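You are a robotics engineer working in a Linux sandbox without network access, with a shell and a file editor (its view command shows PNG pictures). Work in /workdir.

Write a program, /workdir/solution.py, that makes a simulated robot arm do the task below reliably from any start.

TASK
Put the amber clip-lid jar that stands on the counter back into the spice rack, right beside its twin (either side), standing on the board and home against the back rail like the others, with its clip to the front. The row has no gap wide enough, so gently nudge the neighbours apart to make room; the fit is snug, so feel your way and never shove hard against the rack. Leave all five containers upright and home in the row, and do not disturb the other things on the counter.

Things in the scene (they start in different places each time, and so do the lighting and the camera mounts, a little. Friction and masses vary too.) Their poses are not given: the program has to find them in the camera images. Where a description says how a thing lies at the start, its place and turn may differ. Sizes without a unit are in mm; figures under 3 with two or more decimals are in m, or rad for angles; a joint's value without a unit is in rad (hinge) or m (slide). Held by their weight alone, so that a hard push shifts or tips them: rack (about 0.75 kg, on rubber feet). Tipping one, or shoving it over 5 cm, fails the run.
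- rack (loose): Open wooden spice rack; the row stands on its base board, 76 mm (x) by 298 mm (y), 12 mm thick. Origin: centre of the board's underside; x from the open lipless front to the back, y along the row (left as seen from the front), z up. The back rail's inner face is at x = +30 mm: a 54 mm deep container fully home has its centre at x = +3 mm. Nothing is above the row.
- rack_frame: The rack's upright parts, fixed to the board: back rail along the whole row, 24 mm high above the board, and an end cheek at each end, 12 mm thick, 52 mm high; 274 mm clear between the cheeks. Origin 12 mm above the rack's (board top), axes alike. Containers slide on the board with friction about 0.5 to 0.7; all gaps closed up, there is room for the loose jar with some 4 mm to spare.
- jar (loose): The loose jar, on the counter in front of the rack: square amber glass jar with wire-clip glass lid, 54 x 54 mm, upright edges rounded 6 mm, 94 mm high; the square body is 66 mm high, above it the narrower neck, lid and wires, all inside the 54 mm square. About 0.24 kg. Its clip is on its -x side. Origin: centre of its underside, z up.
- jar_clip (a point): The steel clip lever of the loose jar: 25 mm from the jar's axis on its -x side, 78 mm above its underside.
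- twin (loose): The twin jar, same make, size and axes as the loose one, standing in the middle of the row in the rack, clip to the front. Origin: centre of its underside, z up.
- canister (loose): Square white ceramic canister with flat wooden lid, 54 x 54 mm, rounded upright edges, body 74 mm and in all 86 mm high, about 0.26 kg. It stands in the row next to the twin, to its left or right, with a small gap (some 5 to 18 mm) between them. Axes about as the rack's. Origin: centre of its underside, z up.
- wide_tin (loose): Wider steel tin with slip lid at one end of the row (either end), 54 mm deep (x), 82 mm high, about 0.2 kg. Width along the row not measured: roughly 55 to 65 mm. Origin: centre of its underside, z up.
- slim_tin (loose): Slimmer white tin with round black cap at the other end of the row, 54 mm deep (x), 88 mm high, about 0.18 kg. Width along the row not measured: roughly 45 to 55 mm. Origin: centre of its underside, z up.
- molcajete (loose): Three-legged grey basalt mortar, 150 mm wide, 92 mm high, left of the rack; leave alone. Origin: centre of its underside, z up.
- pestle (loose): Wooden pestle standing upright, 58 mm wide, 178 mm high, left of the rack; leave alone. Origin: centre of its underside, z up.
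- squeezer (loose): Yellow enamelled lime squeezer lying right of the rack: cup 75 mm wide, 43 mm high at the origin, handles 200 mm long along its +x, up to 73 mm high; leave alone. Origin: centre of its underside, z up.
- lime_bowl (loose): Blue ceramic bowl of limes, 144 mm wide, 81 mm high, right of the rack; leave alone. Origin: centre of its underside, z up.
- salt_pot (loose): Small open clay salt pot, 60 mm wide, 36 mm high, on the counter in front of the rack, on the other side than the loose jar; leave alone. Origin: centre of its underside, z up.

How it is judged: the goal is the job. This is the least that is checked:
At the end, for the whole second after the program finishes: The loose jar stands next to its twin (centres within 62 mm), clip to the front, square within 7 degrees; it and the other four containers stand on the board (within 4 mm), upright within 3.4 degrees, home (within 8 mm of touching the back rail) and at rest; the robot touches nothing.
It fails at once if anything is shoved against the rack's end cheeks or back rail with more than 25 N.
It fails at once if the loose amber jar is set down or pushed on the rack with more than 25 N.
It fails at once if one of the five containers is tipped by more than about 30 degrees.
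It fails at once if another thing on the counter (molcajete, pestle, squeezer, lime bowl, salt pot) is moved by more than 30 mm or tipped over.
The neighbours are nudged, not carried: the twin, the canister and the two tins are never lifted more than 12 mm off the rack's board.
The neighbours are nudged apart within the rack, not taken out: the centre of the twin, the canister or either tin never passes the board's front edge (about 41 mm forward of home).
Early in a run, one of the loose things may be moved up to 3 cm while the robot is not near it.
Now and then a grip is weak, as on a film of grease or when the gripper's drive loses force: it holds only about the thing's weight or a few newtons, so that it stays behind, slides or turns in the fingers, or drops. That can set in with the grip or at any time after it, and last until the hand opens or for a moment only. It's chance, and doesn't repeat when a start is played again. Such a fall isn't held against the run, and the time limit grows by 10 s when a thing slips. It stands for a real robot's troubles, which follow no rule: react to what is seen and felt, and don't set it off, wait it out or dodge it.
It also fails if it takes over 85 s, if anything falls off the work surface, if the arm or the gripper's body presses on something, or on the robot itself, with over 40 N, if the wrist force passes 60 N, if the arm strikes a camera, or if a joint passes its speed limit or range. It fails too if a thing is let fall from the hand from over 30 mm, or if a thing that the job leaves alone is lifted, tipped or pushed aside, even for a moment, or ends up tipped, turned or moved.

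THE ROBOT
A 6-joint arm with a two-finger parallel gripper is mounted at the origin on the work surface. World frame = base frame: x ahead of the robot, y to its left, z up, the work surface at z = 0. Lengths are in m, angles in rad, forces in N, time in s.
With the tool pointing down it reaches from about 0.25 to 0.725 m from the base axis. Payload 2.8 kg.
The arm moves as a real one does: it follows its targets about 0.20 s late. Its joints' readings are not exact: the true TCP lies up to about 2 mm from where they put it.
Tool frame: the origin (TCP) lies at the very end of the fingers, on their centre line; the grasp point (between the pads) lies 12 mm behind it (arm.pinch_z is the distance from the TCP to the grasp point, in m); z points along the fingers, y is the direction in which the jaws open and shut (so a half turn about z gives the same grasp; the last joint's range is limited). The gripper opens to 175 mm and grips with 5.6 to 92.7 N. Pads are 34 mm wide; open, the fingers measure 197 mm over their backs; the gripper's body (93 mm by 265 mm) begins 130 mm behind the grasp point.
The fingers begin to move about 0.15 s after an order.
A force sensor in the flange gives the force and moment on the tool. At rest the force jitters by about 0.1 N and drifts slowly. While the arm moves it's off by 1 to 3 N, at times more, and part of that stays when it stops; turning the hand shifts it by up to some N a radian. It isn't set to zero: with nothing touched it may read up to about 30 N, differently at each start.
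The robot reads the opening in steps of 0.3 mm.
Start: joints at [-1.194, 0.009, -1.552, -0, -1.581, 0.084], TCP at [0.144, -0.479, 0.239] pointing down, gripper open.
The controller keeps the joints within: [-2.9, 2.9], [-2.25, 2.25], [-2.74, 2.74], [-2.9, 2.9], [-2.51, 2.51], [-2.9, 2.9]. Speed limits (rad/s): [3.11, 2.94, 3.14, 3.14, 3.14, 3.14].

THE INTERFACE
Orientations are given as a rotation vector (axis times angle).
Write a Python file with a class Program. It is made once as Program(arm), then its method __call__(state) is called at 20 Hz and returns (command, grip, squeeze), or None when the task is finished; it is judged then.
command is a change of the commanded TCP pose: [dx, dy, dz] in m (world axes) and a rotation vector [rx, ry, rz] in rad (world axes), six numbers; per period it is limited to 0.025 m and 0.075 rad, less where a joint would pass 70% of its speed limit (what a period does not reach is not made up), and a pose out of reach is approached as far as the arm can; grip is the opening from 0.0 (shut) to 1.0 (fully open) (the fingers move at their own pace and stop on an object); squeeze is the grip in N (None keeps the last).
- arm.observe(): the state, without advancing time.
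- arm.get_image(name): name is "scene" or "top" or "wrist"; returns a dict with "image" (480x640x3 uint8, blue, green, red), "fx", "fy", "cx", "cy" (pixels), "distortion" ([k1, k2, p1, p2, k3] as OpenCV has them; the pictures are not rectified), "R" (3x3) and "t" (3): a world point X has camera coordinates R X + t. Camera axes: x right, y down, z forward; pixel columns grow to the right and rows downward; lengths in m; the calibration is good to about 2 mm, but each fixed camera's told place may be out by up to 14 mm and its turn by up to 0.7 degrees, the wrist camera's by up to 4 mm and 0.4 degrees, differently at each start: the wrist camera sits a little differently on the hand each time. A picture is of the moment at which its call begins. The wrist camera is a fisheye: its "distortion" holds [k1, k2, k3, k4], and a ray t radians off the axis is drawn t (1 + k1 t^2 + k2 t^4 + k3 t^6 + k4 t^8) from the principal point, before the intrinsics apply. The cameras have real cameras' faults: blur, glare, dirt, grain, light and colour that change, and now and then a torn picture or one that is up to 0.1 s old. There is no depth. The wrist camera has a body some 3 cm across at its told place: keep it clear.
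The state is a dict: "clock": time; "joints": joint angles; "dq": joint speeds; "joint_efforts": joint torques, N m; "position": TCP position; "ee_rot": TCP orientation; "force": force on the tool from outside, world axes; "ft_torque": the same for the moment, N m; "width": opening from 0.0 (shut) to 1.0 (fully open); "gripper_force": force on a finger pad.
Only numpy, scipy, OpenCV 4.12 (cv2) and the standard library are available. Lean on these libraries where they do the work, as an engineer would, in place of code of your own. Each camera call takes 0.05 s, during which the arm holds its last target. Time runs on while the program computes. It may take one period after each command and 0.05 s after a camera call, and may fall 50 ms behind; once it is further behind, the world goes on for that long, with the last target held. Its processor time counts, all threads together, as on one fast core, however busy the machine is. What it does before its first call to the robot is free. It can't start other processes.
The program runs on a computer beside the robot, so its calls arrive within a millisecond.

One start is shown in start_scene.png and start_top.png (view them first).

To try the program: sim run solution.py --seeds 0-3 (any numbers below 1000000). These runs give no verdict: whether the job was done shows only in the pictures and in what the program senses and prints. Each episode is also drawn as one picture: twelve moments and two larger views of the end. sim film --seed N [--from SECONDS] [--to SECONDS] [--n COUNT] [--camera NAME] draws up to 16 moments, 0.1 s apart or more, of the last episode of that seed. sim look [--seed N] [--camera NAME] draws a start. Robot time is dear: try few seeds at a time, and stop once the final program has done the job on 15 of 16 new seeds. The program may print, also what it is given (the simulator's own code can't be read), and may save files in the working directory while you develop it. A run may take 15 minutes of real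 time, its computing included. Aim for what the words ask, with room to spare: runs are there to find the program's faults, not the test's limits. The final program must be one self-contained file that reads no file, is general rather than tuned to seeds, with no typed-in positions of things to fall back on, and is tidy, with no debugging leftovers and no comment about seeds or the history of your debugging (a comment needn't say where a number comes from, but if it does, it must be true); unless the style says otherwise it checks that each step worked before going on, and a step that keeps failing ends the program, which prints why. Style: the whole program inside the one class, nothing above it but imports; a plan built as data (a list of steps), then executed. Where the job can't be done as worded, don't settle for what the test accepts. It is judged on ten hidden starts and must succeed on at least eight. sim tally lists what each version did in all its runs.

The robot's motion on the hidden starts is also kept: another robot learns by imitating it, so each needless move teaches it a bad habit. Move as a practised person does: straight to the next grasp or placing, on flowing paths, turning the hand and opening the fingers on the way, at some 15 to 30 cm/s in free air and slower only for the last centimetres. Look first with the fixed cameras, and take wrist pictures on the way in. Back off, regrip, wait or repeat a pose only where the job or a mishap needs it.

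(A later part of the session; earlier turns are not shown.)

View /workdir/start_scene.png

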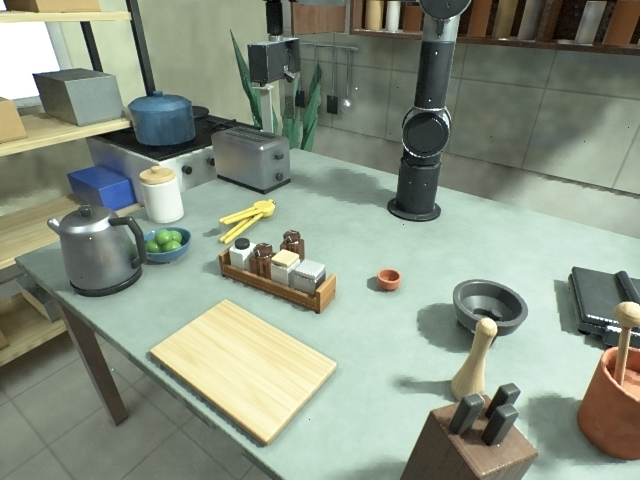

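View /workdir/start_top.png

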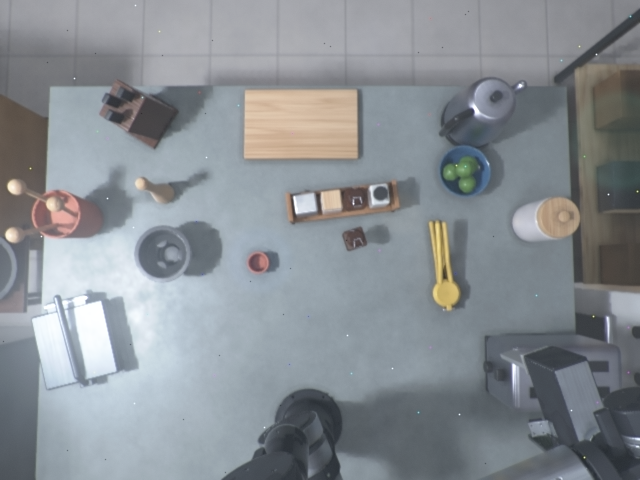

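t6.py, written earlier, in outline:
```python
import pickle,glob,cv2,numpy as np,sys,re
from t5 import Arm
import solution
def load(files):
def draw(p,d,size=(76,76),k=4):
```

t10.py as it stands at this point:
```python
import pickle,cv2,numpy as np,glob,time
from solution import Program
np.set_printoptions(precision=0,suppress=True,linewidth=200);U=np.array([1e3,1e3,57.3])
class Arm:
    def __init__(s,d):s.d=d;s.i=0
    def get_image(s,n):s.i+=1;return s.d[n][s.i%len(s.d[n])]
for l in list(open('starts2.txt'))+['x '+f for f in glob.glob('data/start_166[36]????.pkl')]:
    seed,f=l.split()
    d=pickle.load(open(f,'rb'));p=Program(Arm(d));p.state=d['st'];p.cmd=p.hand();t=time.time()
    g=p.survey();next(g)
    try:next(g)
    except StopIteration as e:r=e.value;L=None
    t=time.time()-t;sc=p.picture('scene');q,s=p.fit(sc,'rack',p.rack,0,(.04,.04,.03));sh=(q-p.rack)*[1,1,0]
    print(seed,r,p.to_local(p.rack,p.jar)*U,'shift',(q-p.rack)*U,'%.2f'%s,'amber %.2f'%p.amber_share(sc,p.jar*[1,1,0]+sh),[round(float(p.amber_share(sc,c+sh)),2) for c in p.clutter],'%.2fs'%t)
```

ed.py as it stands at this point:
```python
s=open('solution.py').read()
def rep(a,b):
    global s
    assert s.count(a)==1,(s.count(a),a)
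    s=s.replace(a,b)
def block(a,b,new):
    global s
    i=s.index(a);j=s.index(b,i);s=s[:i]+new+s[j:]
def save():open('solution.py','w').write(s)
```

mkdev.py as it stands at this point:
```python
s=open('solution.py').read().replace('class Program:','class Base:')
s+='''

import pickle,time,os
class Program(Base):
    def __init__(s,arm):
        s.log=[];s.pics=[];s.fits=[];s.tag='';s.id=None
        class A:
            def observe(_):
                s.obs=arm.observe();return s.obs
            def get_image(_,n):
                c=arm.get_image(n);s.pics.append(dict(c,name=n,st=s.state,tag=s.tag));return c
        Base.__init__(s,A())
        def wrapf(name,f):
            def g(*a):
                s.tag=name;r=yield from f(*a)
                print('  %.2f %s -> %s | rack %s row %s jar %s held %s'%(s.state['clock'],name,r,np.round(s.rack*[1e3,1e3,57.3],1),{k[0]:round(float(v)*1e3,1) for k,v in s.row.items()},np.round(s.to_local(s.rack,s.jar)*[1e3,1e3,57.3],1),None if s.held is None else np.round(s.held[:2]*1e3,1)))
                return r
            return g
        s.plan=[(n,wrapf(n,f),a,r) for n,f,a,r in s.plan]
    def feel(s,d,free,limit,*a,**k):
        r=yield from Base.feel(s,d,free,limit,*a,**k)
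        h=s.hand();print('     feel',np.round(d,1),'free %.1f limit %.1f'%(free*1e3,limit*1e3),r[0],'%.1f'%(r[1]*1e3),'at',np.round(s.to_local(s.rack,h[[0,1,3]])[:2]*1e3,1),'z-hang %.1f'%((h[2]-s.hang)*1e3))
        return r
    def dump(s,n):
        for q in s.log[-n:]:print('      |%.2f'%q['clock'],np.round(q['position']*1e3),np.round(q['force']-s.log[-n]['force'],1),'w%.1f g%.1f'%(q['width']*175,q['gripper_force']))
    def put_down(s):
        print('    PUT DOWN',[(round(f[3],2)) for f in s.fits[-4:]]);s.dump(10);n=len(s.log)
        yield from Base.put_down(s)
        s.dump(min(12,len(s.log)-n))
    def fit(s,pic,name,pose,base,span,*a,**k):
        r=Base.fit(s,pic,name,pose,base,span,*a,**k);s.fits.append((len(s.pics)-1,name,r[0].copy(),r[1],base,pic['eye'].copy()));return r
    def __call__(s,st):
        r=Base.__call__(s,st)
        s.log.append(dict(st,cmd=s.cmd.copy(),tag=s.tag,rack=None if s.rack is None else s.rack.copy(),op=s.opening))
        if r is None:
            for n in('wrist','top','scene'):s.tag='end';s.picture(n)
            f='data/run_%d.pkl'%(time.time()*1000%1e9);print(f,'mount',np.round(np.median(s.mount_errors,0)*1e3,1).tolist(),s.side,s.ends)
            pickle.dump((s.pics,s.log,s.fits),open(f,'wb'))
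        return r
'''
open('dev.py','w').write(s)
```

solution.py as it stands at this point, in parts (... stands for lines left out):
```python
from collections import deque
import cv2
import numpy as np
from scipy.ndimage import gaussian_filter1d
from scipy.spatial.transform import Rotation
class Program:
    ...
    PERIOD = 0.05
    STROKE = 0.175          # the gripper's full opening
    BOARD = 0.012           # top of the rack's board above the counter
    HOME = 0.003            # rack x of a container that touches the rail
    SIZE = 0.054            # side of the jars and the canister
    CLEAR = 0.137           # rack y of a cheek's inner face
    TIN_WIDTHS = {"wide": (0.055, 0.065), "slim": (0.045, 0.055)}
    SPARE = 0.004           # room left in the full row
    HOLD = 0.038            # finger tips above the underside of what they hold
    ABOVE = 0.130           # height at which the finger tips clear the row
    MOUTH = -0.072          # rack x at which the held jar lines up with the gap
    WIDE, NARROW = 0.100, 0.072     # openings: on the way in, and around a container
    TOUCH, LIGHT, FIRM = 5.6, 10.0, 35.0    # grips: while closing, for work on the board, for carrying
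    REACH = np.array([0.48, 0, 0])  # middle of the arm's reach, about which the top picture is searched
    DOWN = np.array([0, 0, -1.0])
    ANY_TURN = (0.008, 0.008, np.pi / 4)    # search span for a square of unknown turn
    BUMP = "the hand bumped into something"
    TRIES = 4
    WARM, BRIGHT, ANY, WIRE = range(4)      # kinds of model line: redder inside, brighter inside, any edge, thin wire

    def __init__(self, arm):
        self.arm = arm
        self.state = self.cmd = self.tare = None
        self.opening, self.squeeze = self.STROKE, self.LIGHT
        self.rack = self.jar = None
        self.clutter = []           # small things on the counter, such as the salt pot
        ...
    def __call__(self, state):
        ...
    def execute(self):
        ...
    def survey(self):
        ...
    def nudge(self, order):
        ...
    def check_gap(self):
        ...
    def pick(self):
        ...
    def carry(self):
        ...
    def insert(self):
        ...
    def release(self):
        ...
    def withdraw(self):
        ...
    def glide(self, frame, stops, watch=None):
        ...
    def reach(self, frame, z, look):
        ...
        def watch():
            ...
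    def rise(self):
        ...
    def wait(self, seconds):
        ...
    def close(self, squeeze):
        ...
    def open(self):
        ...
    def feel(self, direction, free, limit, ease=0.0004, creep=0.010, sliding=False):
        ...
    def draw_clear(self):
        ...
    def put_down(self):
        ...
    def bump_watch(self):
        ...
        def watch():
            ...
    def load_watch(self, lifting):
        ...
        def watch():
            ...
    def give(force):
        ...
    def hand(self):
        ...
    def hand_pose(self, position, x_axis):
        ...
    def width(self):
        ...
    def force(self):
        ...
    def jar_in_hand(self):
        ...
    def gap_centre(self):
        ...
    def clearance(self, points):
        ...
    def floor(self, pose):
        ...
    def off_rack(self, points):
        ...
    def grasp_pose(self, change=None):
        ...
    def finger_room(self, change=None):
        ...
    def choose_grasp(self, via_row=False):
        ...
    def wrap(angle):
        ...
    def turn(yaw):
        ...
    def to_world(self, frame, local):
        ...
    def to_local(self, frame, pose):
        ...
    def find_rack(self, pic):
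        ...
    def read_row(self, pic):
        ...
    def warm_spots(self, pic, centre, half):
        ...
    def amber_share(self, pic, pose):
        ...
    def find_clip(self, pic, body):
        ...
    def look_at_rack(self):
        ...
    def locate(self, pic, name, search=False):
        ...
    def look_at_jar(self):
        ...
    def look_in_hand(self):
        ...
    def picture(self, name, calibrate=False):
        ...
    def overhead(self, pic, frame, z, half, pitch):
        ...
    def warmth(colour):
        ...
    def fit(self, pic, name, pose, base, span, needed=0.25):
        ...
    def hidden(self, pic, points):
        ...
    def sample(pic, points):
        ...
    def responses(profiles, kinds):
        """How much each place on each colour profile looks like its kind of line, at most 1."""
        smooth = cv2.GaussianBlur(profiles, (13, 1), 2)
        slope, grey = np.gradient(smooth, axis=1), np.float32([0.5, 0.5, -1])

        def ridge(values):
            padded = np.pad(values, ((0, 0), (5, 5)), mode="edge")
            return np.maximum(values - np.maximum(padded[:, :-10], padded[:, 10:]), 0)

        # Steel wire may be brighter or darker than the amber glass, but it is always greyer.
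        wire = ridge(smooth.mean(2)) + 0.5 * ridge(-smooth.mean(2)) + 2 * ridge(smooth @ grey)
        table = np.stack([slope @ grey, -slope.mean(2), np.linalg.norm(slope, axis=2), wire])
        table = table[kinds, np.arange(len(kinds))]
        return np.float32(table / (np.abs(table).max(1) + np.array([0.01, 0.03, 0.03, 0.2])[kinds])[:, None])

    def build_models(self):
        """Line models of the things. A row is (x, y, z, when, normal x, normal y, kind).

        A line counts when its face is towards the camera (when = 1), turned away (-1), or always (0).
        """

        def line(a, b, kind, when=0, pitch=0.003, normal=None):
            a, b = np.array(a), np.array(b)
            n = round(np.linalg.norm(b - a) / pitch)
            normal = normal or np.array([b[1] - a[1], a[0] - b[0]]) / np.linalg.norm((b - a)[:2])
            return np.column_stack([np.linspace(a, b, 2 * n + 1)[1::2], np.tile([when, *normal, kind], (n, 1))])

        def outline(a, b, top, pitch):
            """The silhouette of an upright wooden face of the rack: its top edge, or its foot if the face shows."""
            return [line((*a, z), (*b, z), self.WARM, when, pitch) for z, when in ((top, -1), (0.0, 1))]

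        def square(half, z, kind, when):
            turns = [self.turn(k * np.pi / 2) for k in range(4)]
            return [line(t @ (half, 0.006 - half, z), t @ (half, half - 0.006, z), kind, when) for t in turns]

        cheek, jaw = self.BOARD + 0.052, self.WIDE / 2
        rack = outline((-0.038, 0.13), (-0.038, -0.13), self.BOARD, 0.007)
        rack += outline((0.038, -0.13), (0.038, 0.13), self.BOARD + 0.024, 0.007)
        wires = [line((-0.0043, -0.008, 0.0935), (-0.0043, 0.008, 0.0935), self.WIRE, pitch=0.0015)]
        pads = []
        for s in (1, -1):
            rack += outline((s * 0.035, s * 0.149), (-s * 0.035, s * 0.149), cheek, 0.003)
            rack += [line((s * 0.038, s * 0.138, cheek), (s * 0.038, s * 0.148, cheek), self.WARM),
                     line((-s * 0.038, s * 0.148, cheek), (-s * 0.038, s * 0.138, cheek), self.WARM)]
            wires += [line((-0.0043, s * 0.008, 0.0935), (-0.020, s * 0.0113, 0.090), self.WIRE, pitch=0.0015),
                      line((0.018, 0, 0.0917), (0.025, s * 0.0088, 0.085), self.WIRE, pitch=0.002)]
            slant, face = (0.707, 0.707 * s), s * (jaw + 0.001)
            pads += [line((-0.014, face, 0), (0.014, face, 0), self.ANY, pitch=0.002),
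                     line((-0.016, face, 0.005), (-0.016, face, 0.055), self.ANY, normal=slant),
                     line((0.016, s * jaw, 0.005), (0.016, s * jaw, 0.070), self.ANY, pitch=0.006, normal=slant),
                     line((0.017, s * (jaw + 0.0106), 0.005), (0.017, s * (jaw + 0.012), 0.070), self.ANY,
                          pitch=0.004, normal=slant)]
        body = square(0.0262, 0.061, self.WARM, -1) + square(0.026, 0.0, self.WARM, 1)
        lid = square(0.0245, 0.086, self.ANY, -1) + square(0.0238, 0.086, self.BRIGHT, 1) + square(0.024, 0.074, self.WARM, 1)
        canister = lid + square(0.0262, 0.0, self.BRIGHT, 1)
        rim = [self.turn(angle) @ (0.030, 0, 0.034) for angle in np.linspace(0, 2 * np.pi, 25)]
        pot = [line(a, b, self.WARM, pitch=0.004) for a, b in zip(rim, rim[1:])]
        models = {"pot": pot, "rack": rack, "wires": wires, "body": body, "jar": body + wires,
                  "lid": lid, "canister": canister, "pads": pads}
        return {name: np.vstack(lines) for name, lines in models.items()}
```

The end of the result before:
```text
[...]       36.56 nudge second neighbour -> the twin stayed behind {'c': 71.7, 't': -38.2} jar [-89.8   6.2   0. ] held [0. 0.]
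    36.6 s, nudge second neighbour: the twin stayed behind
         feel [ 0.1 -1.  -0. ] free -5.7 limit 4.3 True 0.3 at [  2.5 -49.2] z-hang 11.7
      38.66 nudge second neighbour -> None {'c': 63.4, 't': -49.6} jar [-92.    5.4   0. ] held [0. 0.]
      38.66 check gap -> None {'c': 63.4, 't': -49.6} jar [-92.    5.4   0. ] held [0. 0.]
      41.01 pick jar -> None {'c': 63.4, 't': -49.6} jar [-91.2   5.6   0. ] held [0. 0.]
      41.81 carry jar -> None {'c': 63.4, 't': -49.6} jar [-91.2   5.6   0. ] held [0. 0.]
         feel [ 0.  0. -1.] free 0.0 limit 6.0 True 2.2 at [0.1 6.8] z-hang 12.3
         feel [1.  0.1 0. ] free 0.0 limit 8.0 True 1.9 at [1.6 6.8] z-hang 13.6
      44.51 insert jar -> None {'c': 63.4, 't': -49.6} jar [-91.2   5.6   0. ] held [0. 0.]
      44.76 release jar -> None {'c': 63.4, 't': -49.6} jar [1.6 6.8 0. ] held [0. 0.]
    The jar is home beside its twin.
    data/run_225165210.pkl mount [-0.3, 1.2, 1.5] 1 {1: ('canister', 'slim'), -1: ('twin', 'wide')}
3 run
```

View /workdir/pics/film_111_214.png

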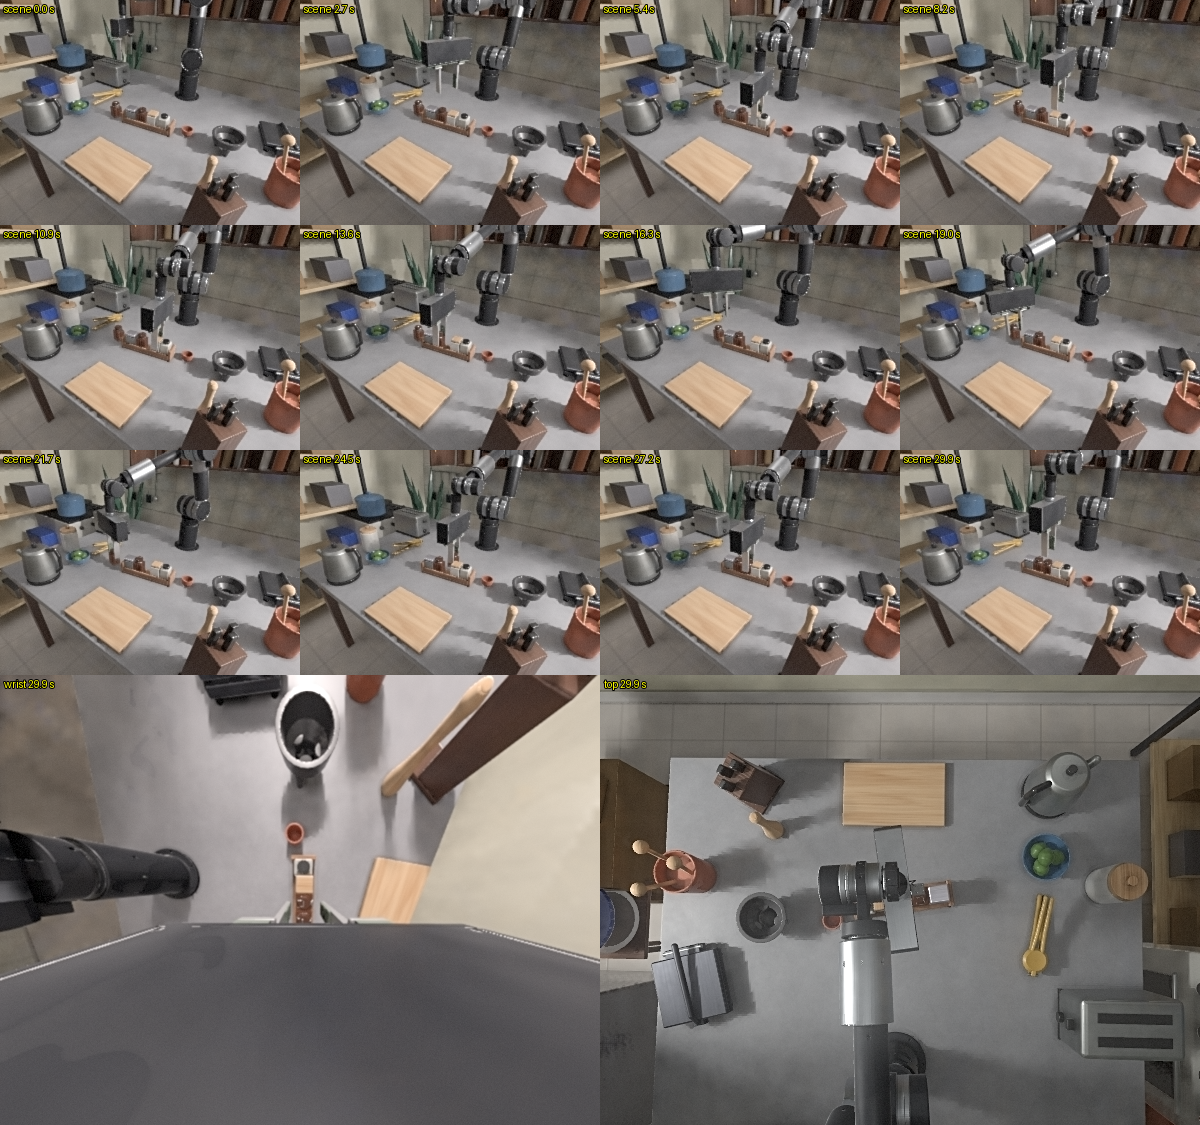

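```bash
cd /workdir && rm data/run_225165210.pkl; sed 's/^        s.log.append(dict(st/        if st["clock"]>8.2:r=None\n        s.log.append(dict(st/' dev.py > short.py && sim run short.py --seeds 214 | grep -v picture: ; f=$(ls -t data/run_* | head -1); python3 t6.py 'rack|canister|wires' $f
```

View /workdir/pics/T.png

```text
seed 214: ran (9.75 s)
  peaks (forces smoothed over 0.04 s; joint_speed as a share of its limit): {'wrist_N': 7.96, 'joint_speed': 0.24}
  printed:
      0.05 survey -> None | rack [488.6 -20.6   9. ] row {'c': 36.5, 't': -29.0} jar [  -7.1 -212.2 -116.3] held None
         feel [-0.1  1.   0. ] free -7.8 limit 7.2 False 7.5 at [ 0.8 66. ] z-hang 13.4
      5.45 nudge first neighbour -> the canister has not closed up to the end of the row | rack [495.9 -24.2   7.7] row {'c': 65.6, 't': -20.8} jar [  -2.2 -212.3 -115. ] held None
    5.5 s, nudge first neighbour: the canister has not closed up to the end of the row
         feel [-0.1  1.   0. ] free -12.9 limit 3.0 False 3.1 at [ 2.3 69.3] z-hang 12.4
      8.05 nudge first neighbour -> the canister stayed behind | rack [495.9 -24.2   7.7] row {'c': 67.5, 't': -20.8} jar [  -2.2 -212.3 -115. ] held None
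    8.1 s, nudge first neighbour: the canister stayed behind
    data/run_225272148.pkl mount [-0.2, 1.3, 0.0] 1 {1: ('canister', 'slim'), -1: ('twin', 'wide')}
1 run
2148 2.70 nudge first neighbour rack [498.3 -24.4   8.2] 0.54 v 0.75
2148 2.70 nudge first neighbour canister [492.1  22.6   8.2] 0.48 v 0.75
2148 2.70 nudge first neighbour wires [501.3 -45.    8.2] 0.45 v 0.75
2148 3.00 nudge first neighbour rack [497.1 -24.    8.2] 0.72 v 0.43
2148 3.00 nudge first neighbour canister [490.5  21.6   8.2] 0.31 v 0.43
2148 3.00 nudge first neighbour wires [499.7 -44.7   8.2] 0.55 v 0.43
2148 3.30 nudge first neighbour rack [495.9 -24.2   7.7] 0.72 v 0.34
2148 3.30 nudge first neighbour canister [487.8  33.3   7.7] 0.49 v 0.34
2148 3.30 nudge first neighbour wires [501.6 -44.4   7.7] 0.00 v 0.34
2148 8.25 nudge first neighbour rack [495.9 -24.2   7.7] 0.65 v 0.05
2148 8.25 nudge first neighbour canister [489.1  35.    7.7] 0.42 v 0.05
2148 8.25 nudge first neighbour wires [501.6 -44.4   7.7] 0.00 v 0.05
```

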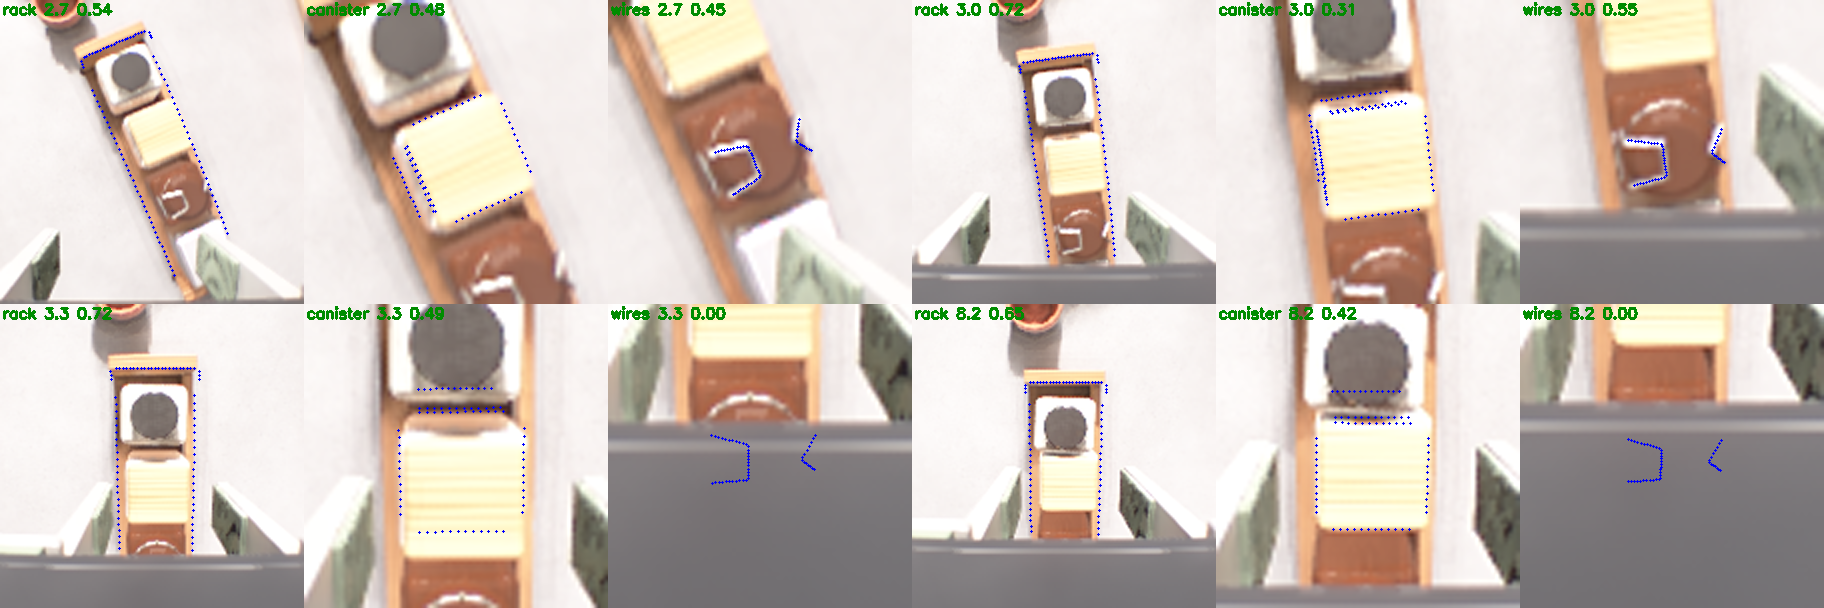

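```bash
cd /workdir && cat > ev_r.py <<'EOF'
import t6,solution,glob,pickle,numpy as np
D=[]
for f in sorted(glob.glob('old/run_*.pkl'))+glob.glob('data/run_*.pkl'):
    d=t6.load([f]);can={x['i']:x for x in d if x['name']=='canister'}
    for x in d:
        if x['name']=='rack' and x['score']>.3 and x['pic']['hand'][2]>.1:
            x['pic']['image']=x['pic']['image'].astype('u1');x['can']=can[x['i']]['pose'] if x['i'] in can else None;D.append(x)
pickle.dump(D,open('racks.pkl','wb'));print(len(D))
EOF
python3 ev_r.py; cat > ev_r2.py <<'EOF'
import pickle,numpy as np,cv2,solution
np.set_printoptions(precision=2,suppress=True,linewidth=200)
D=pickle.load(open('racks.pkl','rb'))
class Sat(solution.Program):
    def sample(s,pic,pts):
        s.ref=np.median(np.log(pic['image'][::16,::16]+8)@np.float32([.5,.5,-1]));return solution.Program.sample(pic,pts)
    def responses(s,profiles,kinds):
        t=solution.Program.responses(profiles,kinds)
        sm=cv2.GaussianBlur(profiles,(13,1),2)@np.float32([.5,.5,-1])-s.ref
        w=np.gradient(np.tanh(sm/s.k)*s.k,axis=1);w=w/(np.abs(w).max(1)+s.c)[:,None]
        return np.float32(np.where(kinds[:,None]==0,w,t))
def inner(p,pitch):
    L=[]
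    for s in(1,-1):
        for x in np.arange(-.033,.034,pitch):L.append((x,s*.137,.064,0,0,-s,p.ANY))
    p.models['rack']=np.vstack([p.models['rack'],L]);return p
def sat(k,c):p=Sat(None);p.k=k;p.c=c;return p
V={'old':solution.Program(None),'inner':inner(solution.Program(None),.004),'sat':sat(.2,.005),'both':inner(sat(.2,.005),.006)}
M={k:[] for k in V}
for d in D:
    pic=dict(d['pic'],image=d['pic']['image'].astype('f4'));o=[]
    ref=V['both'].fit(pic,'rack',d['pose'],0,(.02,.02,.04))[0]
    for k,p in V.items():
        a,s=p.fit(pic,'rack',d['pose'],0,(.02,.02,.04))
        good=p.fit(pic,'rack',ref,0,(.002,.003,.01))[1]
        bad=max(p.fit(pic,'rack',p.to_world(ref,(0,dy,0)),0,(.002,.005,.01))[1] for dy in(-.012,.012,-.022,.022))
        dy=p.to_local(d['pose'],a)[1]*1e3;M[k].append((s,good-bad,dy));o.append('%s %.2f m%.2f dy%5.1f'%(k,s,good-bad,dy))
    if min(m[-1][1] for m in M.values())<.07 or max(abs(m[-1][2]) for m in M.values())>2.5:print(d['f'][-8:-4],'%.1f'%d['t'],' | '.join(o))
for k,m in M.items():print(k,np.percentile(m,[0,5,50,95],axis=0).T.ravel())
EOF
python3 ev_r2.py
```

```text
104
3412 8.0 old 0.48 m-0.24 dy  2.0 | inner 0.50 m-0.05 dy 21.8 | sat 0.46 m-0.26 dy  1.2 | both 0.47 m-0.12 dy 21.8
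3412 8.2 old 0.49 m-0.23 dy  2.1 | inner 0.51 m-0.05 dy  9.5 | sat 0.48 m-0.25 dy  5.5 | both 0.50 m-0.11 dy  9.5
3412 8.3 old 0.67 m0.19 dy  6.4 | inner 0.53 m0.05 dy  6.6 | sat 0.69 m0.21 dy  5.7 | both 0.59 m0.10 dy  5.7
3412 8.6 old 0.67 m0.12 dy  0.0 | inner 0.54 m0.01 dy  0.0 | sat 0.69 m0.10 dy -0.9 | both 0.59 m0.07 dy -0.9
2388 3.0 old 0.72 m0.21 dy  0.0 | inner 0.60 m0.07 dy  0.9 | sat 0.65 m0.18 dy -2.0 | both 0.62 m0.17 dy -2.9
6850 3.3 old 0.77 m0.26 dy  0.0 | inner 0.66 m0.22 dy -2.7 | sat 0.79 m0.27 dy -2.0 | both 0.73 m0.28 dy -2.1
6706 3.0 old 0.59 m0.13 dy  0.0 | inner 0.49 m0.05 dy  0.0 | sat 0.69 m0.12 dy  0.0 | both 0.59 m0.07 dy -0.5
1129 3.0 old 0.71 m0.10 dy  0.0 | inner 0.66 m0.07 dy  0.9 | sat 0.61 m0.20 dy -1.5 | both 0.60 m0.19 dy -3.7
9262 2.7 old 0.64 m0.10 dy  0.0 | inner 0.58 m0.02 dy -2.5 | sat 0.48 m0.10 dy  2.0 | both 0.45 m0.05 dy  2.0
9262 3.3 old 0.70 m0.16 dy  0.0 | inner 0.63 m0.12 dy  0.0 | sat 0.45 m0.13 dy  1.2 | both 0.42 m0.06 dy  0.9
0922 2.8 old 0.76 m-0.11 dy  0.0 | inner 0.67 m-0.08 dy  1.4 | sat 0.71 m0.05 dy -1.4 | both 0.65 m0.06 dy -5.7
2148 2.7 old 0.54 m0.03 dy  0.0 | inner 0.54 m-0.01 dy  1.2 | sat 0.53 m0.05 dy 10.5 | both 0.53 m0.03 dy 11.4
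2148 3.0 old 0.67 m0.09 dy  0.0 | inner 0.68 m0.15 dy -0.7 | sat 0.58 m-0.02 dy  9.5 | both 0.55 m0.00 dy  0.0
2148 3.3 old 0.72 m-0.09 dy  0.0 | inner 0.67 m-0.10 dy -0.9 | sat 0.60 m0.02 dy  9.7 | both 0.55 m0.03 dy 10.4
2148 8.2 old 0.61 m0.04 dy  0.0 | inner 0.67 m0.11 dy  9.5 | sat 0.62 m0.09 dy  9.5 | both 0.62 m0.18 dy  9.5
old [ 0.48  0.57  0.73  0.82 -0.24  0.04  0.25  0.29 -0.88  0.    0.    0.88]
inner [ 0.49  0.51  0.68  0.77 -0.1   0.01  0.2   0.27 -2.71 -0.88  0.    1.35]
sat [ 0.45  0.51  0.69  0.79 -0.26  0.06  0.25  0.32 -1.98 -1.98 -0.88  4.97]
both [ 0.42  0.52  0.64  0.74 -0.12  0.05  0.21  0.29 -5.71 -1.98 -0.88  5.15]
```

```bash
cd /workdir && cat > ev_r3.py <<'EOF'
import pickle,numpy as np,cv2,solution,t6
np.set_printoptions(precision=2,suppress=True,linewidth=220)
D=pickle.load(open('racks.pkl','rb'));p=solution.Program(None);A=[]
for d in D:
    if d['f'][-8:-4] in('2148','0922','6706'):
        pic=dict(d['pic'],image=d['pic']['image'].astype('f4'))
        s=np.sign(p.to_local(d['pose'],pic['eye'])[1]) or 1
        s=1 if d['f'][-8:-4]=='2148' else -1
        pts=np.array([[np.r_[p.to_world(d['pose'],(x,s*y,0))[:2],.064] for y in np.arange(.125,.175,.002)] for x in(-.02,0,.02)])
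        c=p.sample(pic,pts).mean(0);print(d['f'][-8:-4],d['t'],'ref %.2f'%np.median(np.log(pic['image'][::16,::16]+8)@np.float32([-.5,-.5,1])));print(c@[-.5,-.5,1]);
        A.append(t6.draw(p,d))
t6.sheet(A)
EOF
python3 ev_r3.py
```

View /workdir/pics/T.png

```text
6706 2.95 ref 0.01
[ 0.01  0.01  0.03  0.04  0.05  0.06  0.06  0.04  0.06  0.12  0.16  0.16  0.16  0.16  0.12  0.06  0.02 -0.01 -0.02 -0.02 -0.02 -0.02 -0.02 -0.02 -0.02]
6706 3.25 ref 0.01
[ 0.04  0.08  0.1   0.08  0.06  0.08  0.14  0.18  0.19  0.19  0.2   0.19  0.12  0.03  0.    0.    0.01  0.01  0.01 -0.   -0.   -0.    0.    0.01  0.  ]
6706 3.55 ref 0.01
[ 0.01  0.04  0.04  0.07  0.09  0.11  0.12  0.11  0.11  0.13  0.15  0.14  0.08  0.01 -0.    0.   -0.    0.01  0.    0.   -0.    0.    0.   -0.    0.  ]
6706 7.3 ref 0.01
[ 0.    0.    0.    0.    0.01  0.04  0.08  0.15  0.19  0.2   0.21  0.2   0.11  0.01 -0.    0.    0.    0.    0.    0.    0.01  0.01  0.    0.    0.  ]
6706 7.6 ref 0.01
[ 0.01  0.    0.01  0.    0.    0.04  0.06  0.12  0.17  0.18  0.19  0.18  0.09  0.01  0.01  0.    0.    0.01  0.01 -0.   -0.    0.    0.01  0.01 -0.  ]
0922 2.8 ref 0.05
[0.16 0.19 0.21 0.24 0.26 0.25 0.2  0.21 0.29 0.35 0.39 0.39 0.39 0.37 0.31 0.19 0.14 0.12 0.07 0.04 0.04 0.05 0.05 0.04 0.04]
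0922 3.1 ref 0.05
[0.27 0.25 0.23 0.24 0.25 0.23 0.24 0.33 0.38 0.38 0.38 0.35 0.22 0.09 0.06 0.06 0.06 0.05 0.04 0.04 0.05 0.05 0.05 0.05 0.06]
0922 3.4 ref 0.05
[0.3  0.27 0.26 0.22 0.29 0.36 0.36 0.34 0.35 0.35 0.36 0.36 0.2  0.04 0.04 0.05 0.05 0.05 0.04 0.04 0.04 0.04 0.03 0.04 0.05]
2148 2.7 ref 0.03
[0.02 0.02 0.02 0.02 0.01 0.02 0.08 0.29 0.57 0.51 0.49 0.43 0.35 0.28 0.24 0.24 0.23 0.17 0.15 0.13 0.09 0.06 0.07 0.07 0.07]
2148 3.0 ref 0.03
[ 0.03  0.02 -0.   -0.    0.    0.1   0.55  0.54  0.44  0.48  0.51  0.46  0.34  0.25  0.23  0.23  0.22  0.16  0.14  0.11  0.08  0.07  0.07  0.07  0.07]
2148 3.3 ref 0.02
[0.01 0.   0.   0.   0.06 0.3  0.49 0.46 0.46 0.42 0.46 0.47 0.33 0.23 0.21 0.19 0.24 0.15 0.13 0.1  0.07 0.07 0.07 0.07 0.07]
2148 8.25 ref 0.02
[0.01 0.   0.   0.   0.02 0.59 0.48 0.39 0.4  0.39 0.39 0.4  0.32 0.26 0.26 0.25 0.24 0.11 0.17 0.09 0.08 0.08 0.08 0.07 0.07]
```

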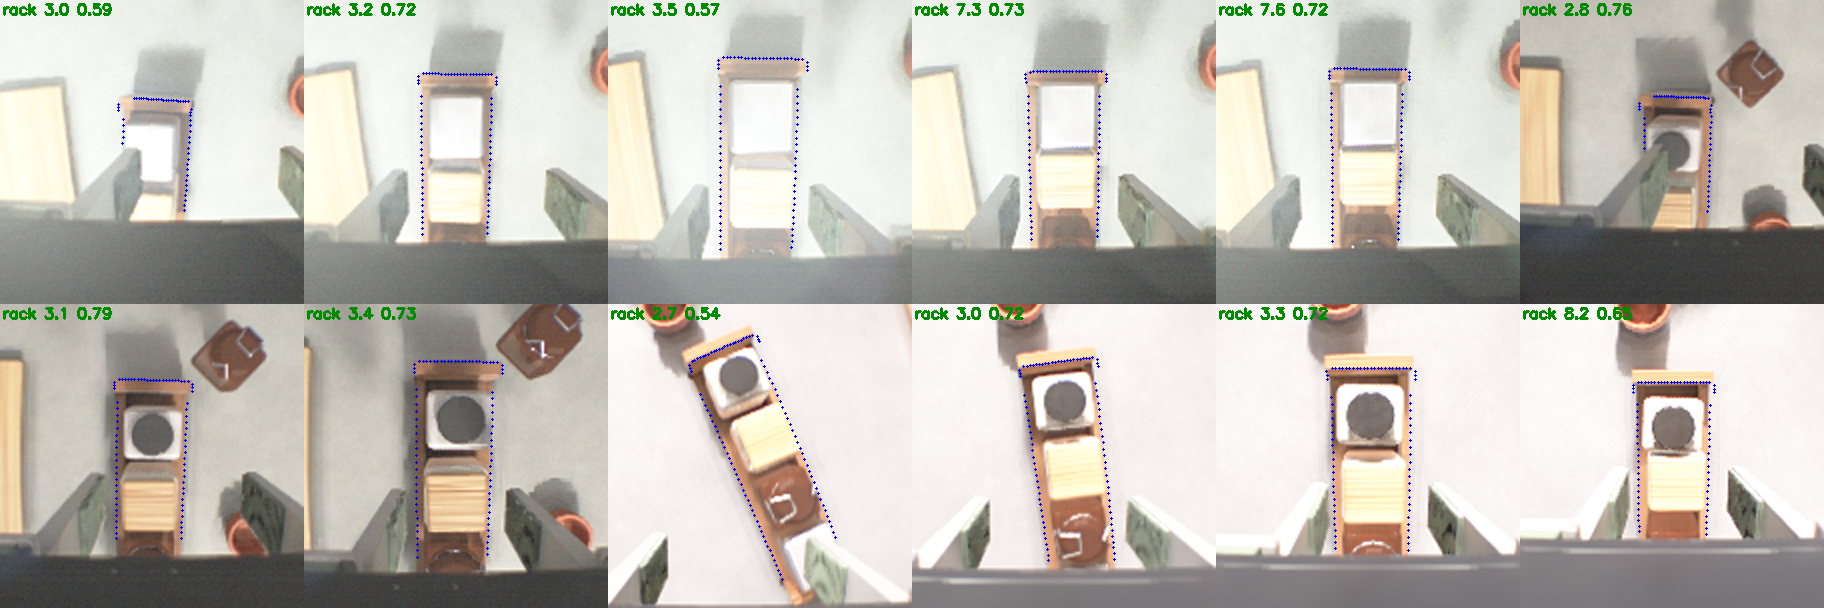

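```bash
cd /workdir && cat > ev_r2.py <<'EOF'
import pickle,numpy as np,cv2,solution
np.set_printoptions(precision=2,suppress=True,linewidth=200)
D=pickle.load(open('racks.pkl','rb'))
class G(solution.Program):
    def responses(s,profiles,kinds):
        g=cv2.GaussianBlur(profiles,(13,1),2)@np.float32([.5,.5,-1])
        beyond=np.median(g[:,-1])-np.pad(g,((0,0),(0,s.n)),mode='edge')[:,s.n:]
        w=np.gradient(g,axis=1)*np.clip((s.b-beyond)/(s.b-s.a),0.0,1);w=w/(np.abs(w).max(1)+.01)[:,None]
        return np.float32(w)
def mk(n,a,b):p=G(None);p.n,p.a,p.b=n,a,b;return p
V={'old':solution.Program(None),'a':mk(6,.08,.2),'b':mk(8,.08,.18),'c':mk(8,.1,.25)}
M={k:[] for k in V}
for d in D:
    if d['f'][-8:-4]=='3412':continue
    pic=dict(d['pic'],image=d['pic']['image'].astype('f4'));o=[]
    ref=V['b'].fit(pic,'rack',d['pose'],0,(.02,.02,.04))[0]
    for k,p in V.items():
        a,s=p.fit(pic,'rack',p.to_world(d['pose'],(.006,-.004,.01)),0,(.055,.055,.11))
        good=p.fit(pic,'rack',ref,0,(.002,.003,.01))[1]
        bad=max(p.fit(pic,'rack',p.to_world(ref,(0,dy,0)),0,(.002,.004,.01))[1] for dy in(-.012,.012,-.022,.022))
        dx,dy=p.to_local(d['pose'],a)[:2]*1e3;M[k].append((s,good-bad,dx,dy));o.append('%s %.2f m%.2f d%5.1f%5.1f'%(k,s,good-bad,dx,dy))
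    if min(m[-1][1] for m in M.values())<.07 or max(abs(m[-1][3]) for m in M.values())>2.5:print(d['f'][-8:-4],'%.1f'%d['t'],' | '.join(o))
for k,m in M.items():print(k,np.percentile(m,[0,5,50,95],axis=0).T.ravel())
EOF
python3 ev_r2.py
```

```text
9262 2.7 old 0.65 m0.12 d -0.3 -0.2 | a 0.61 m0.05 d -0.3 -0.2 | b 0.61 m0.04 d -0.3 -0.2 | c 0.62 m0.05 d -0.3 -0.2
2148 2.7 old 0.54 m0.03 d  0.2 -0.2 | a 0.58 m0.10 d  0.4 10.0 | b 0.58 m0.10 d  0.0  9.8 | c 0.58 m0.05 d  0.0  9.5
2148 3.0 old 0.66 m-0.09 d -0.3 -0.2 | a 0.66 m0.08 d -0.4  9.4 | b 0.66 m0.08 d -0.4  9.4 | c 0.65 m0.01 d -0.4  9.3
2148 3.3 old 0.72 m-0.09 d  0.5 -0.2 | a 0.66 m0.09 d  0.4  9.5 | b 0.66 m0.12 d  0.4  9.5 | c 0.66 m0.00 d  0.4  9.5
2148 8.2 old 0.68 m0.03 d  0.8  9.2 | a 0.67 m0.15 d  0.3  9.8 | b 0.67 m0.16 d  0.6  9.4 | c 0.68 m0.14 d  0.8  9.2
old [ 0.52  0.58  0.73  0.83 -0.09  0.12  0.25  0.34 -1.1  -0.3   0.17  0.51 -0.82 -0.35 -0.01  0.57]
a [ 0.52  0.58  0.74  0.83  0.05  0.13  0.26  0.36 -1.87 -0.32  0.14  0.51 -0.83 -0.48 -0.01  0.98]
b [ 0.52  0.58  0.74  0.83  0.04  0.14  0.26  0.36 -1.1  -0.3   0.08  0.51 -0.83 -0.58 -0.01  0.98]
c [ 0.52  0.58  0.74  0.83  0.    0.14  0.26  0.35 -1.1  -0.38  0.08  0.51 -0.83 -0.58 -0.01  0.98]
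```

```bash
cd /workdir && python3 t10.py > s_before.txt; cat > e_final4.py <<'EOF'
from ed import *
rep('''    WARM, BRIGHT, ANY, WIRE = range(4)      # kinds of model line: redder inside, brighter inside, any edge, thin wire
''','''    # Kinds of model line: redder inside, the same with bare counter outside, brighter inside, any edge, thin wire.
    WARM, OUTLINE, BRIGHT, ANY, WIRE = range(5)
''')
block('''        slope, grey = np.gradient(smooth, axis=1)''','''    def build_models''','''        light, grey = smooth.mean(2), smooth @ np.float32([0.5, 0.5, -1])

        def ridge(values):
            padded = np.pad(values, ((0, 0), (5, 5)), mode="edge")
            return np.maximum(values - np.maximum(padded[:, :-10], padded[:, 10:]), 0)

        warm = np.gradient(grey, axis=1)
        red_beyond = np.median(grey[:, -1]) - np.pad(grey, ((0, 0), (0, 8)), mode="edge")[:, 8:]
        # Steel wire may be brighter or darker than the amber glass, but it is always greyer.
        wire = ridge(light) + 0.5 * ridge(-light) + 2 * ridge(grey)
        table = np.stack([warm, warm * np.clip((0.18 - red_beyond) / 0.1, 0, 1), -np.gradient(light, axis=1),
                          np.linalg.norm(np.gradient(smooth, axis=1), axis=2), wire])
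        table = table[kinds, np.arange(len(kinds))]
        return np.float32(table / (np.abs(table).max(1) + np.array([0.01, 0.01, 0.03, 0.03, 0.2])[kinds])[:, None])

''')
rep("(*b, z), self.WARM, when, pitch)","(*b, z), self.OUTLINE, when, pitch)")
rep("(s * 0.038, s * 0.148, cheek), self.WARM)","(s * 0.038, s * 0.148, cheek), self.OUTLINE)")
rep("(-s * 0.038, s * 0.138, cheek), self.WARM)","(-s * 0.038, s * 0.138, cheek), self.OUTLINE)")
save()
EOF
python3 e_final4.py; python3 t10.py > s_after.txt; paste <(cut -c1-62 s_before.txt) <(cut -c1-62 s_after.txt)
cat > ev_c2.py <<'EOF'
import pickle,numpy as np,cv2,solution
np.set_printoptions(precision=2,suppress=True,linewidth=200)
D=pickle.load(open('racks.pkl','rb'));p=solution.Program(None);m=p.models['canister']
far=m[m[:,3]==-1];b=far.copy();b[:,6]=p.BRIGHT
p.models['c2']=np.vstack([m,far]);p.models['c3']=np.vstack([m,b]);p.models['c4']=np.vstack([m[m[:,2]>0],b])
for d in D:
    if d['can'] is None or d['f'][-8:-4]=='3412':continue
    pic=dict(d['pic'],image=d['pic']['image'].astype('f4'));o=[];R=[]
    g=p.to_world(d['pose'],(.003,p.to_local(d['pose'],d['can'])[1],0))
    for n in('canister','c2','c3','c4'):
        a,s=p.fit(pic,n,g,.012,(.003,.024,0),.95);R.append((s,p.to_local(d['pose'],a)[1]*1e3))
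    R=np.array(R)
    if R[0,0]>0:print(d['f'][-8:-4],'%.1f'%d['t'],' | '.join('%.2f %5.1f'%tuple(r) for r in R),'<<<' if np.ptp(R[:,1])>2.5 else '')
EOF
python3 ev_c2.py
```

```text
111: None [-126.  -76.   55.] shift [-7. 17.  1.] 0.44 amber 1	111: None [-126.  -76.   55.] shift [-7. 19.  1.] 0.43 amber 1
123: None [-133.  -41.  -26.] shift [-20. -13.  -2.] 0.21 ambe	123: None [-133.  -41.  -26.] shift [-20. -13.  -2.] 0.22 ambe
125: None [-72. 198.  39.] shift [-1. -4.  0.] 0.40 amber 1.00	125: None [-72. 198.  39.] shift [-1. -4. -0.] 0.40 amber 1.00
105: None [-107.  199.  -90.] shift [-36. -30.   1.] 0.31 ambe	105: None [-107.  199.  -90.] shift [-35. -31.   1.] 0.35 ambe
112: None [  45. -253.   86.] shift [  5. -21.  -0.] 0.39 ambe	112: None [  45. -254.   86.] shift [  5. -22.  -0.] 0.40 ambe
130: None [-86. 333. 198.] shift [-17. -11.   1.] 0.23 amber 1	130: None [-86. 333. 198.] shift [-17. -10.   1.] 0.24 amber 1
132: None [-147.   83.  171.] shift [-11.   5.   0.] 0.28 ambe	132: None [-147.   83.  171.] shift [-11.   5.   0.] 0.30 ambe
133: None [-180. -176.  112.] shift [6. 1. 2.] 0.41 amber 1.00	133: None [-180. -176.  112.] shift [6. 0. 1.] 0.40 amber 1.00
134: None [-141.  123. -105.] shift [-7. 17. -0.] 0.38 amber 1	134: None [-141.  123. -105.] shift [-7. 17. -0.] 0.38 amber 1
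135: None [-42. 222. -16.] shift [13. 18.  0.] 0.40 amber 1.00	135: None [-40. 222. -16.] shift [14. 18.  0.] 0.40 amber 1.00
136: None [-197.  234.  180.] shift [ -8. -16.   0.] 0.37 ambe	136: None [-195.  235.  180.] shift [ -7. -15.  -1.] 0.38 ambe
137: None [-297. -210.  153.] shift [  1. -13.  -0.] 0.31 ambe	137: None [-297. -211.  153.] shift [  1. -14.  -0.] 0.32 ambe
138: None [-211. -152.  141.] shift [-13.   5.   0.] 0.46 ambe	138: None [-211. -152.  141.] shift [-12.   5.   0.] 0.49 ambe
139: None [-106.  254.  110.] shift [-14.   7.  -1.] 0.32 ambe	139: None [-106.  254.  110.] shift [-14.   7.  -0.] 0.34 ambe
140: None [-116. -168.  171.] shift [21. -5. -0.] 0.39 amber 1	140: None [-116. -168.  171.] shift [21. -5. -0.] 0.37 amber 1
141: None [-153. -198.  149.] shift [24. 13.  1.] 0.33 amber 1	141: None [-153. -198.  149.] shift [24. 13.  1.] 0.34 amber 1
x None [-83. 281.  92.] shift [-16. -22.   0.] 0.30 amber 0.35	x None [-83. 281.  92.] shift [-10.  14.   1.] 0.35 amber 1.00
x None [-181.  207.   56.] shift [12.  2.  0.] 0.29 amber 1.00	x None [-181.  207.   56.] shift [11.  2.  1.] 0.30 amber 1.00
x None [-139. -160.   19.] shift [ 25. -16.   2.] 0.43 amber 1	x None [-141. -160.   19.] shift [ 24. -16.   1.] 0.42 amber 1
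x None [ -87. -220.   23.] shift [-13.  10.  -3.] 0.27 amber 1	x None [ -87. -220.   23.] shift [-10.   9.  -1.] 0.30 amber 1
x None [ -87. -302.   95.] shift [-1. -8.  1.] 0.42 amber 1.00	x None [ -87. -302.   95.] shift [-1. -9.  1.] 0.41 amber 1.00
x None [-55. 208.   4.] shift [ -3. -11.   1.] 0.35 amber 1.00	x None [-55. 208.   4.] shift [ -3. -11.   0.] 0.35 amber 1.00
x None [-188.  183. -105.] shift [ 1. 13.  0.] 0.42 amber 1.00	x None [-188.  183. -105.] shift [ 1. 13.  0.] 0.43 amber 1.00
x None [-151.  -89.   70.] shift [-26.  -7.   0.] 0.39 amber 1	x None [-151.  -89.   70.] shift [-26.  -8.   1.] 0.37 amber 1
0395 3.8 0.69 -36.3 | 0.73 -36.3 | 0.70 -36.3 | 0.75 -36.3 
0395 4.0 0.64 -36.3 | 0.65 -36.3 | 0.63 -36.3 | 0.65 -36.3 
0395 4.3 0.65 -36.3 | 0.68 -36.3 | 0.55 -36.3 | 0.57 -36.3 
8159 3.0 0.49 -36.1 | 0.55 -35.4 | 0.53 -35.4 | 0.50 -35.4 
7023 3.5 0.49 -32.8 | 0.56 -32.8 | 0.54 -32.8 | 0.67 -32.8 
7023 3.7 0.62 -32.8 | 0.64 -32.8 | 0.61 -32.8 | 0.65 -32.8 
5462 2.8 0.49 -32.1 | 0.56 -32.1 | 0.53 -32.1 | 0.67 -32.4 
5462 3.0 0.63 -32.8 | 0.66 -32.8 | 0.63 -32.8 | 0.67 -32.8 
9555 3.4 0.36 -34.5 | 0.42 -34.5 | 0.39 -34.5 | 0.00 -34.5 
9555 3.6 0.39 -33.8 | 0.47 -33.8 | 0.45 -33.8 | 0.42 -33.8 
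2388 11.0 0.61  39.6 | 0.63  39.6 | 0.60  39.6 | 0.59  39.6 
2388 11.2 0.60  39.6 | 0.62  39.6 | 0.59  39.6 | 0.58  40.0 
2388 11.4 0.69  38.3 | 0.69  38.3 | 0.66  38.3 | 0.65  38.3 
1981 2.8 0.48  36.1 | 0.52  35.4 | 0.50  35.4 | 0.50  36.8 
1981 3.0 0.49  37.5 | 0.54  37.5 | 0.51  37.5 | 0.64  37.5 
1981 3.4 0.59  37.8 | 0.62  37.8 | 0.60  37.8 | 0.67  37.8 
0520 3.2 0.70 -31.4 | 0.72 -31.4 | 0.69 -31.4 | 0.72 -31.4 
6176 3.1 0.58 -29.2 | 0.57 -29.2 | 0.54 -29.2 | 0.51 -29.2 
6176 8.2 0.43 -61.7 | 0.47 -61.7 | 0.44 -61.7 | 0.49 -61.7 
6176 8.5 0.50 -62.0 | 0.53 -62.0 | 0.48 -62.0 | 0.52 -62.0 
9803 3.0 0.63 -30.6 | 0.63 -30.6 | 0.61 -30.6 | 0.60 -30.6 
6850 3.6 0.57 -31.9 | 0.62 -32.2 | 0.59 -32.2 | 0.69 -32.6 
6706 3.2 0.51 -34.0 | 0.54 -34.0 | 0.51 -34.0 | 0.57 -34.0 
6706 3.5 0.35 -33.7 | 0.41 -33.7 | 0.37 -33.7 | 0.45 -33.7 
6706 7.3 0.49 -50.6 | 0.52 -50.6 | 0.49 -50.6 | 0.55 -50.6 
6706 7.6 0.53 -49.9 | 0.57 -49.9 | 0.53 -49.9 | 0.59 -49.9 
1129 3.4 0.63 -30.8 | 0.63 -30.1 | 0.60 -30.1 | 0.60 -30.1 
9262 2.7 0.53  30.6 | 0.59  30.6 | 0.56  30.6 | 0.55  30.6 
9262 3.0 0.44  29.9 | 0.52  29.9 | 0.50  29.9 | 0.51  29.9 
9262 3.3 0.50  30.6 | 0.54  30.6 | 0.50  30.6 | 0.54  31.1 
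0922 3.1 0.60 -31.4 | 0.61 -31.4 | 0.59 -31.4 | 0.62 -31.4 
0922 3.4 0.65 -31.4 | 0.66 -31.4 | 0.64 -31.4 | 0.65 -31.4 
2148 2.7 0.48  47.4 | 0.52  47.4 | 0.46  47.4 | 0.45  47.4 
2148 3.0 0.31  46.1 | 0.37  46.1 | 0.35  46.1 | 0.26  46.1 
2148 3.3 0.50  58.1 | 0.48  46.4 | 0.44  46.4 | 0.43  58.1 <<<
2148 8.2 0.42  59.6 | 0.49  59.6 | 0.45  59.6 | 0.51  59.6
```

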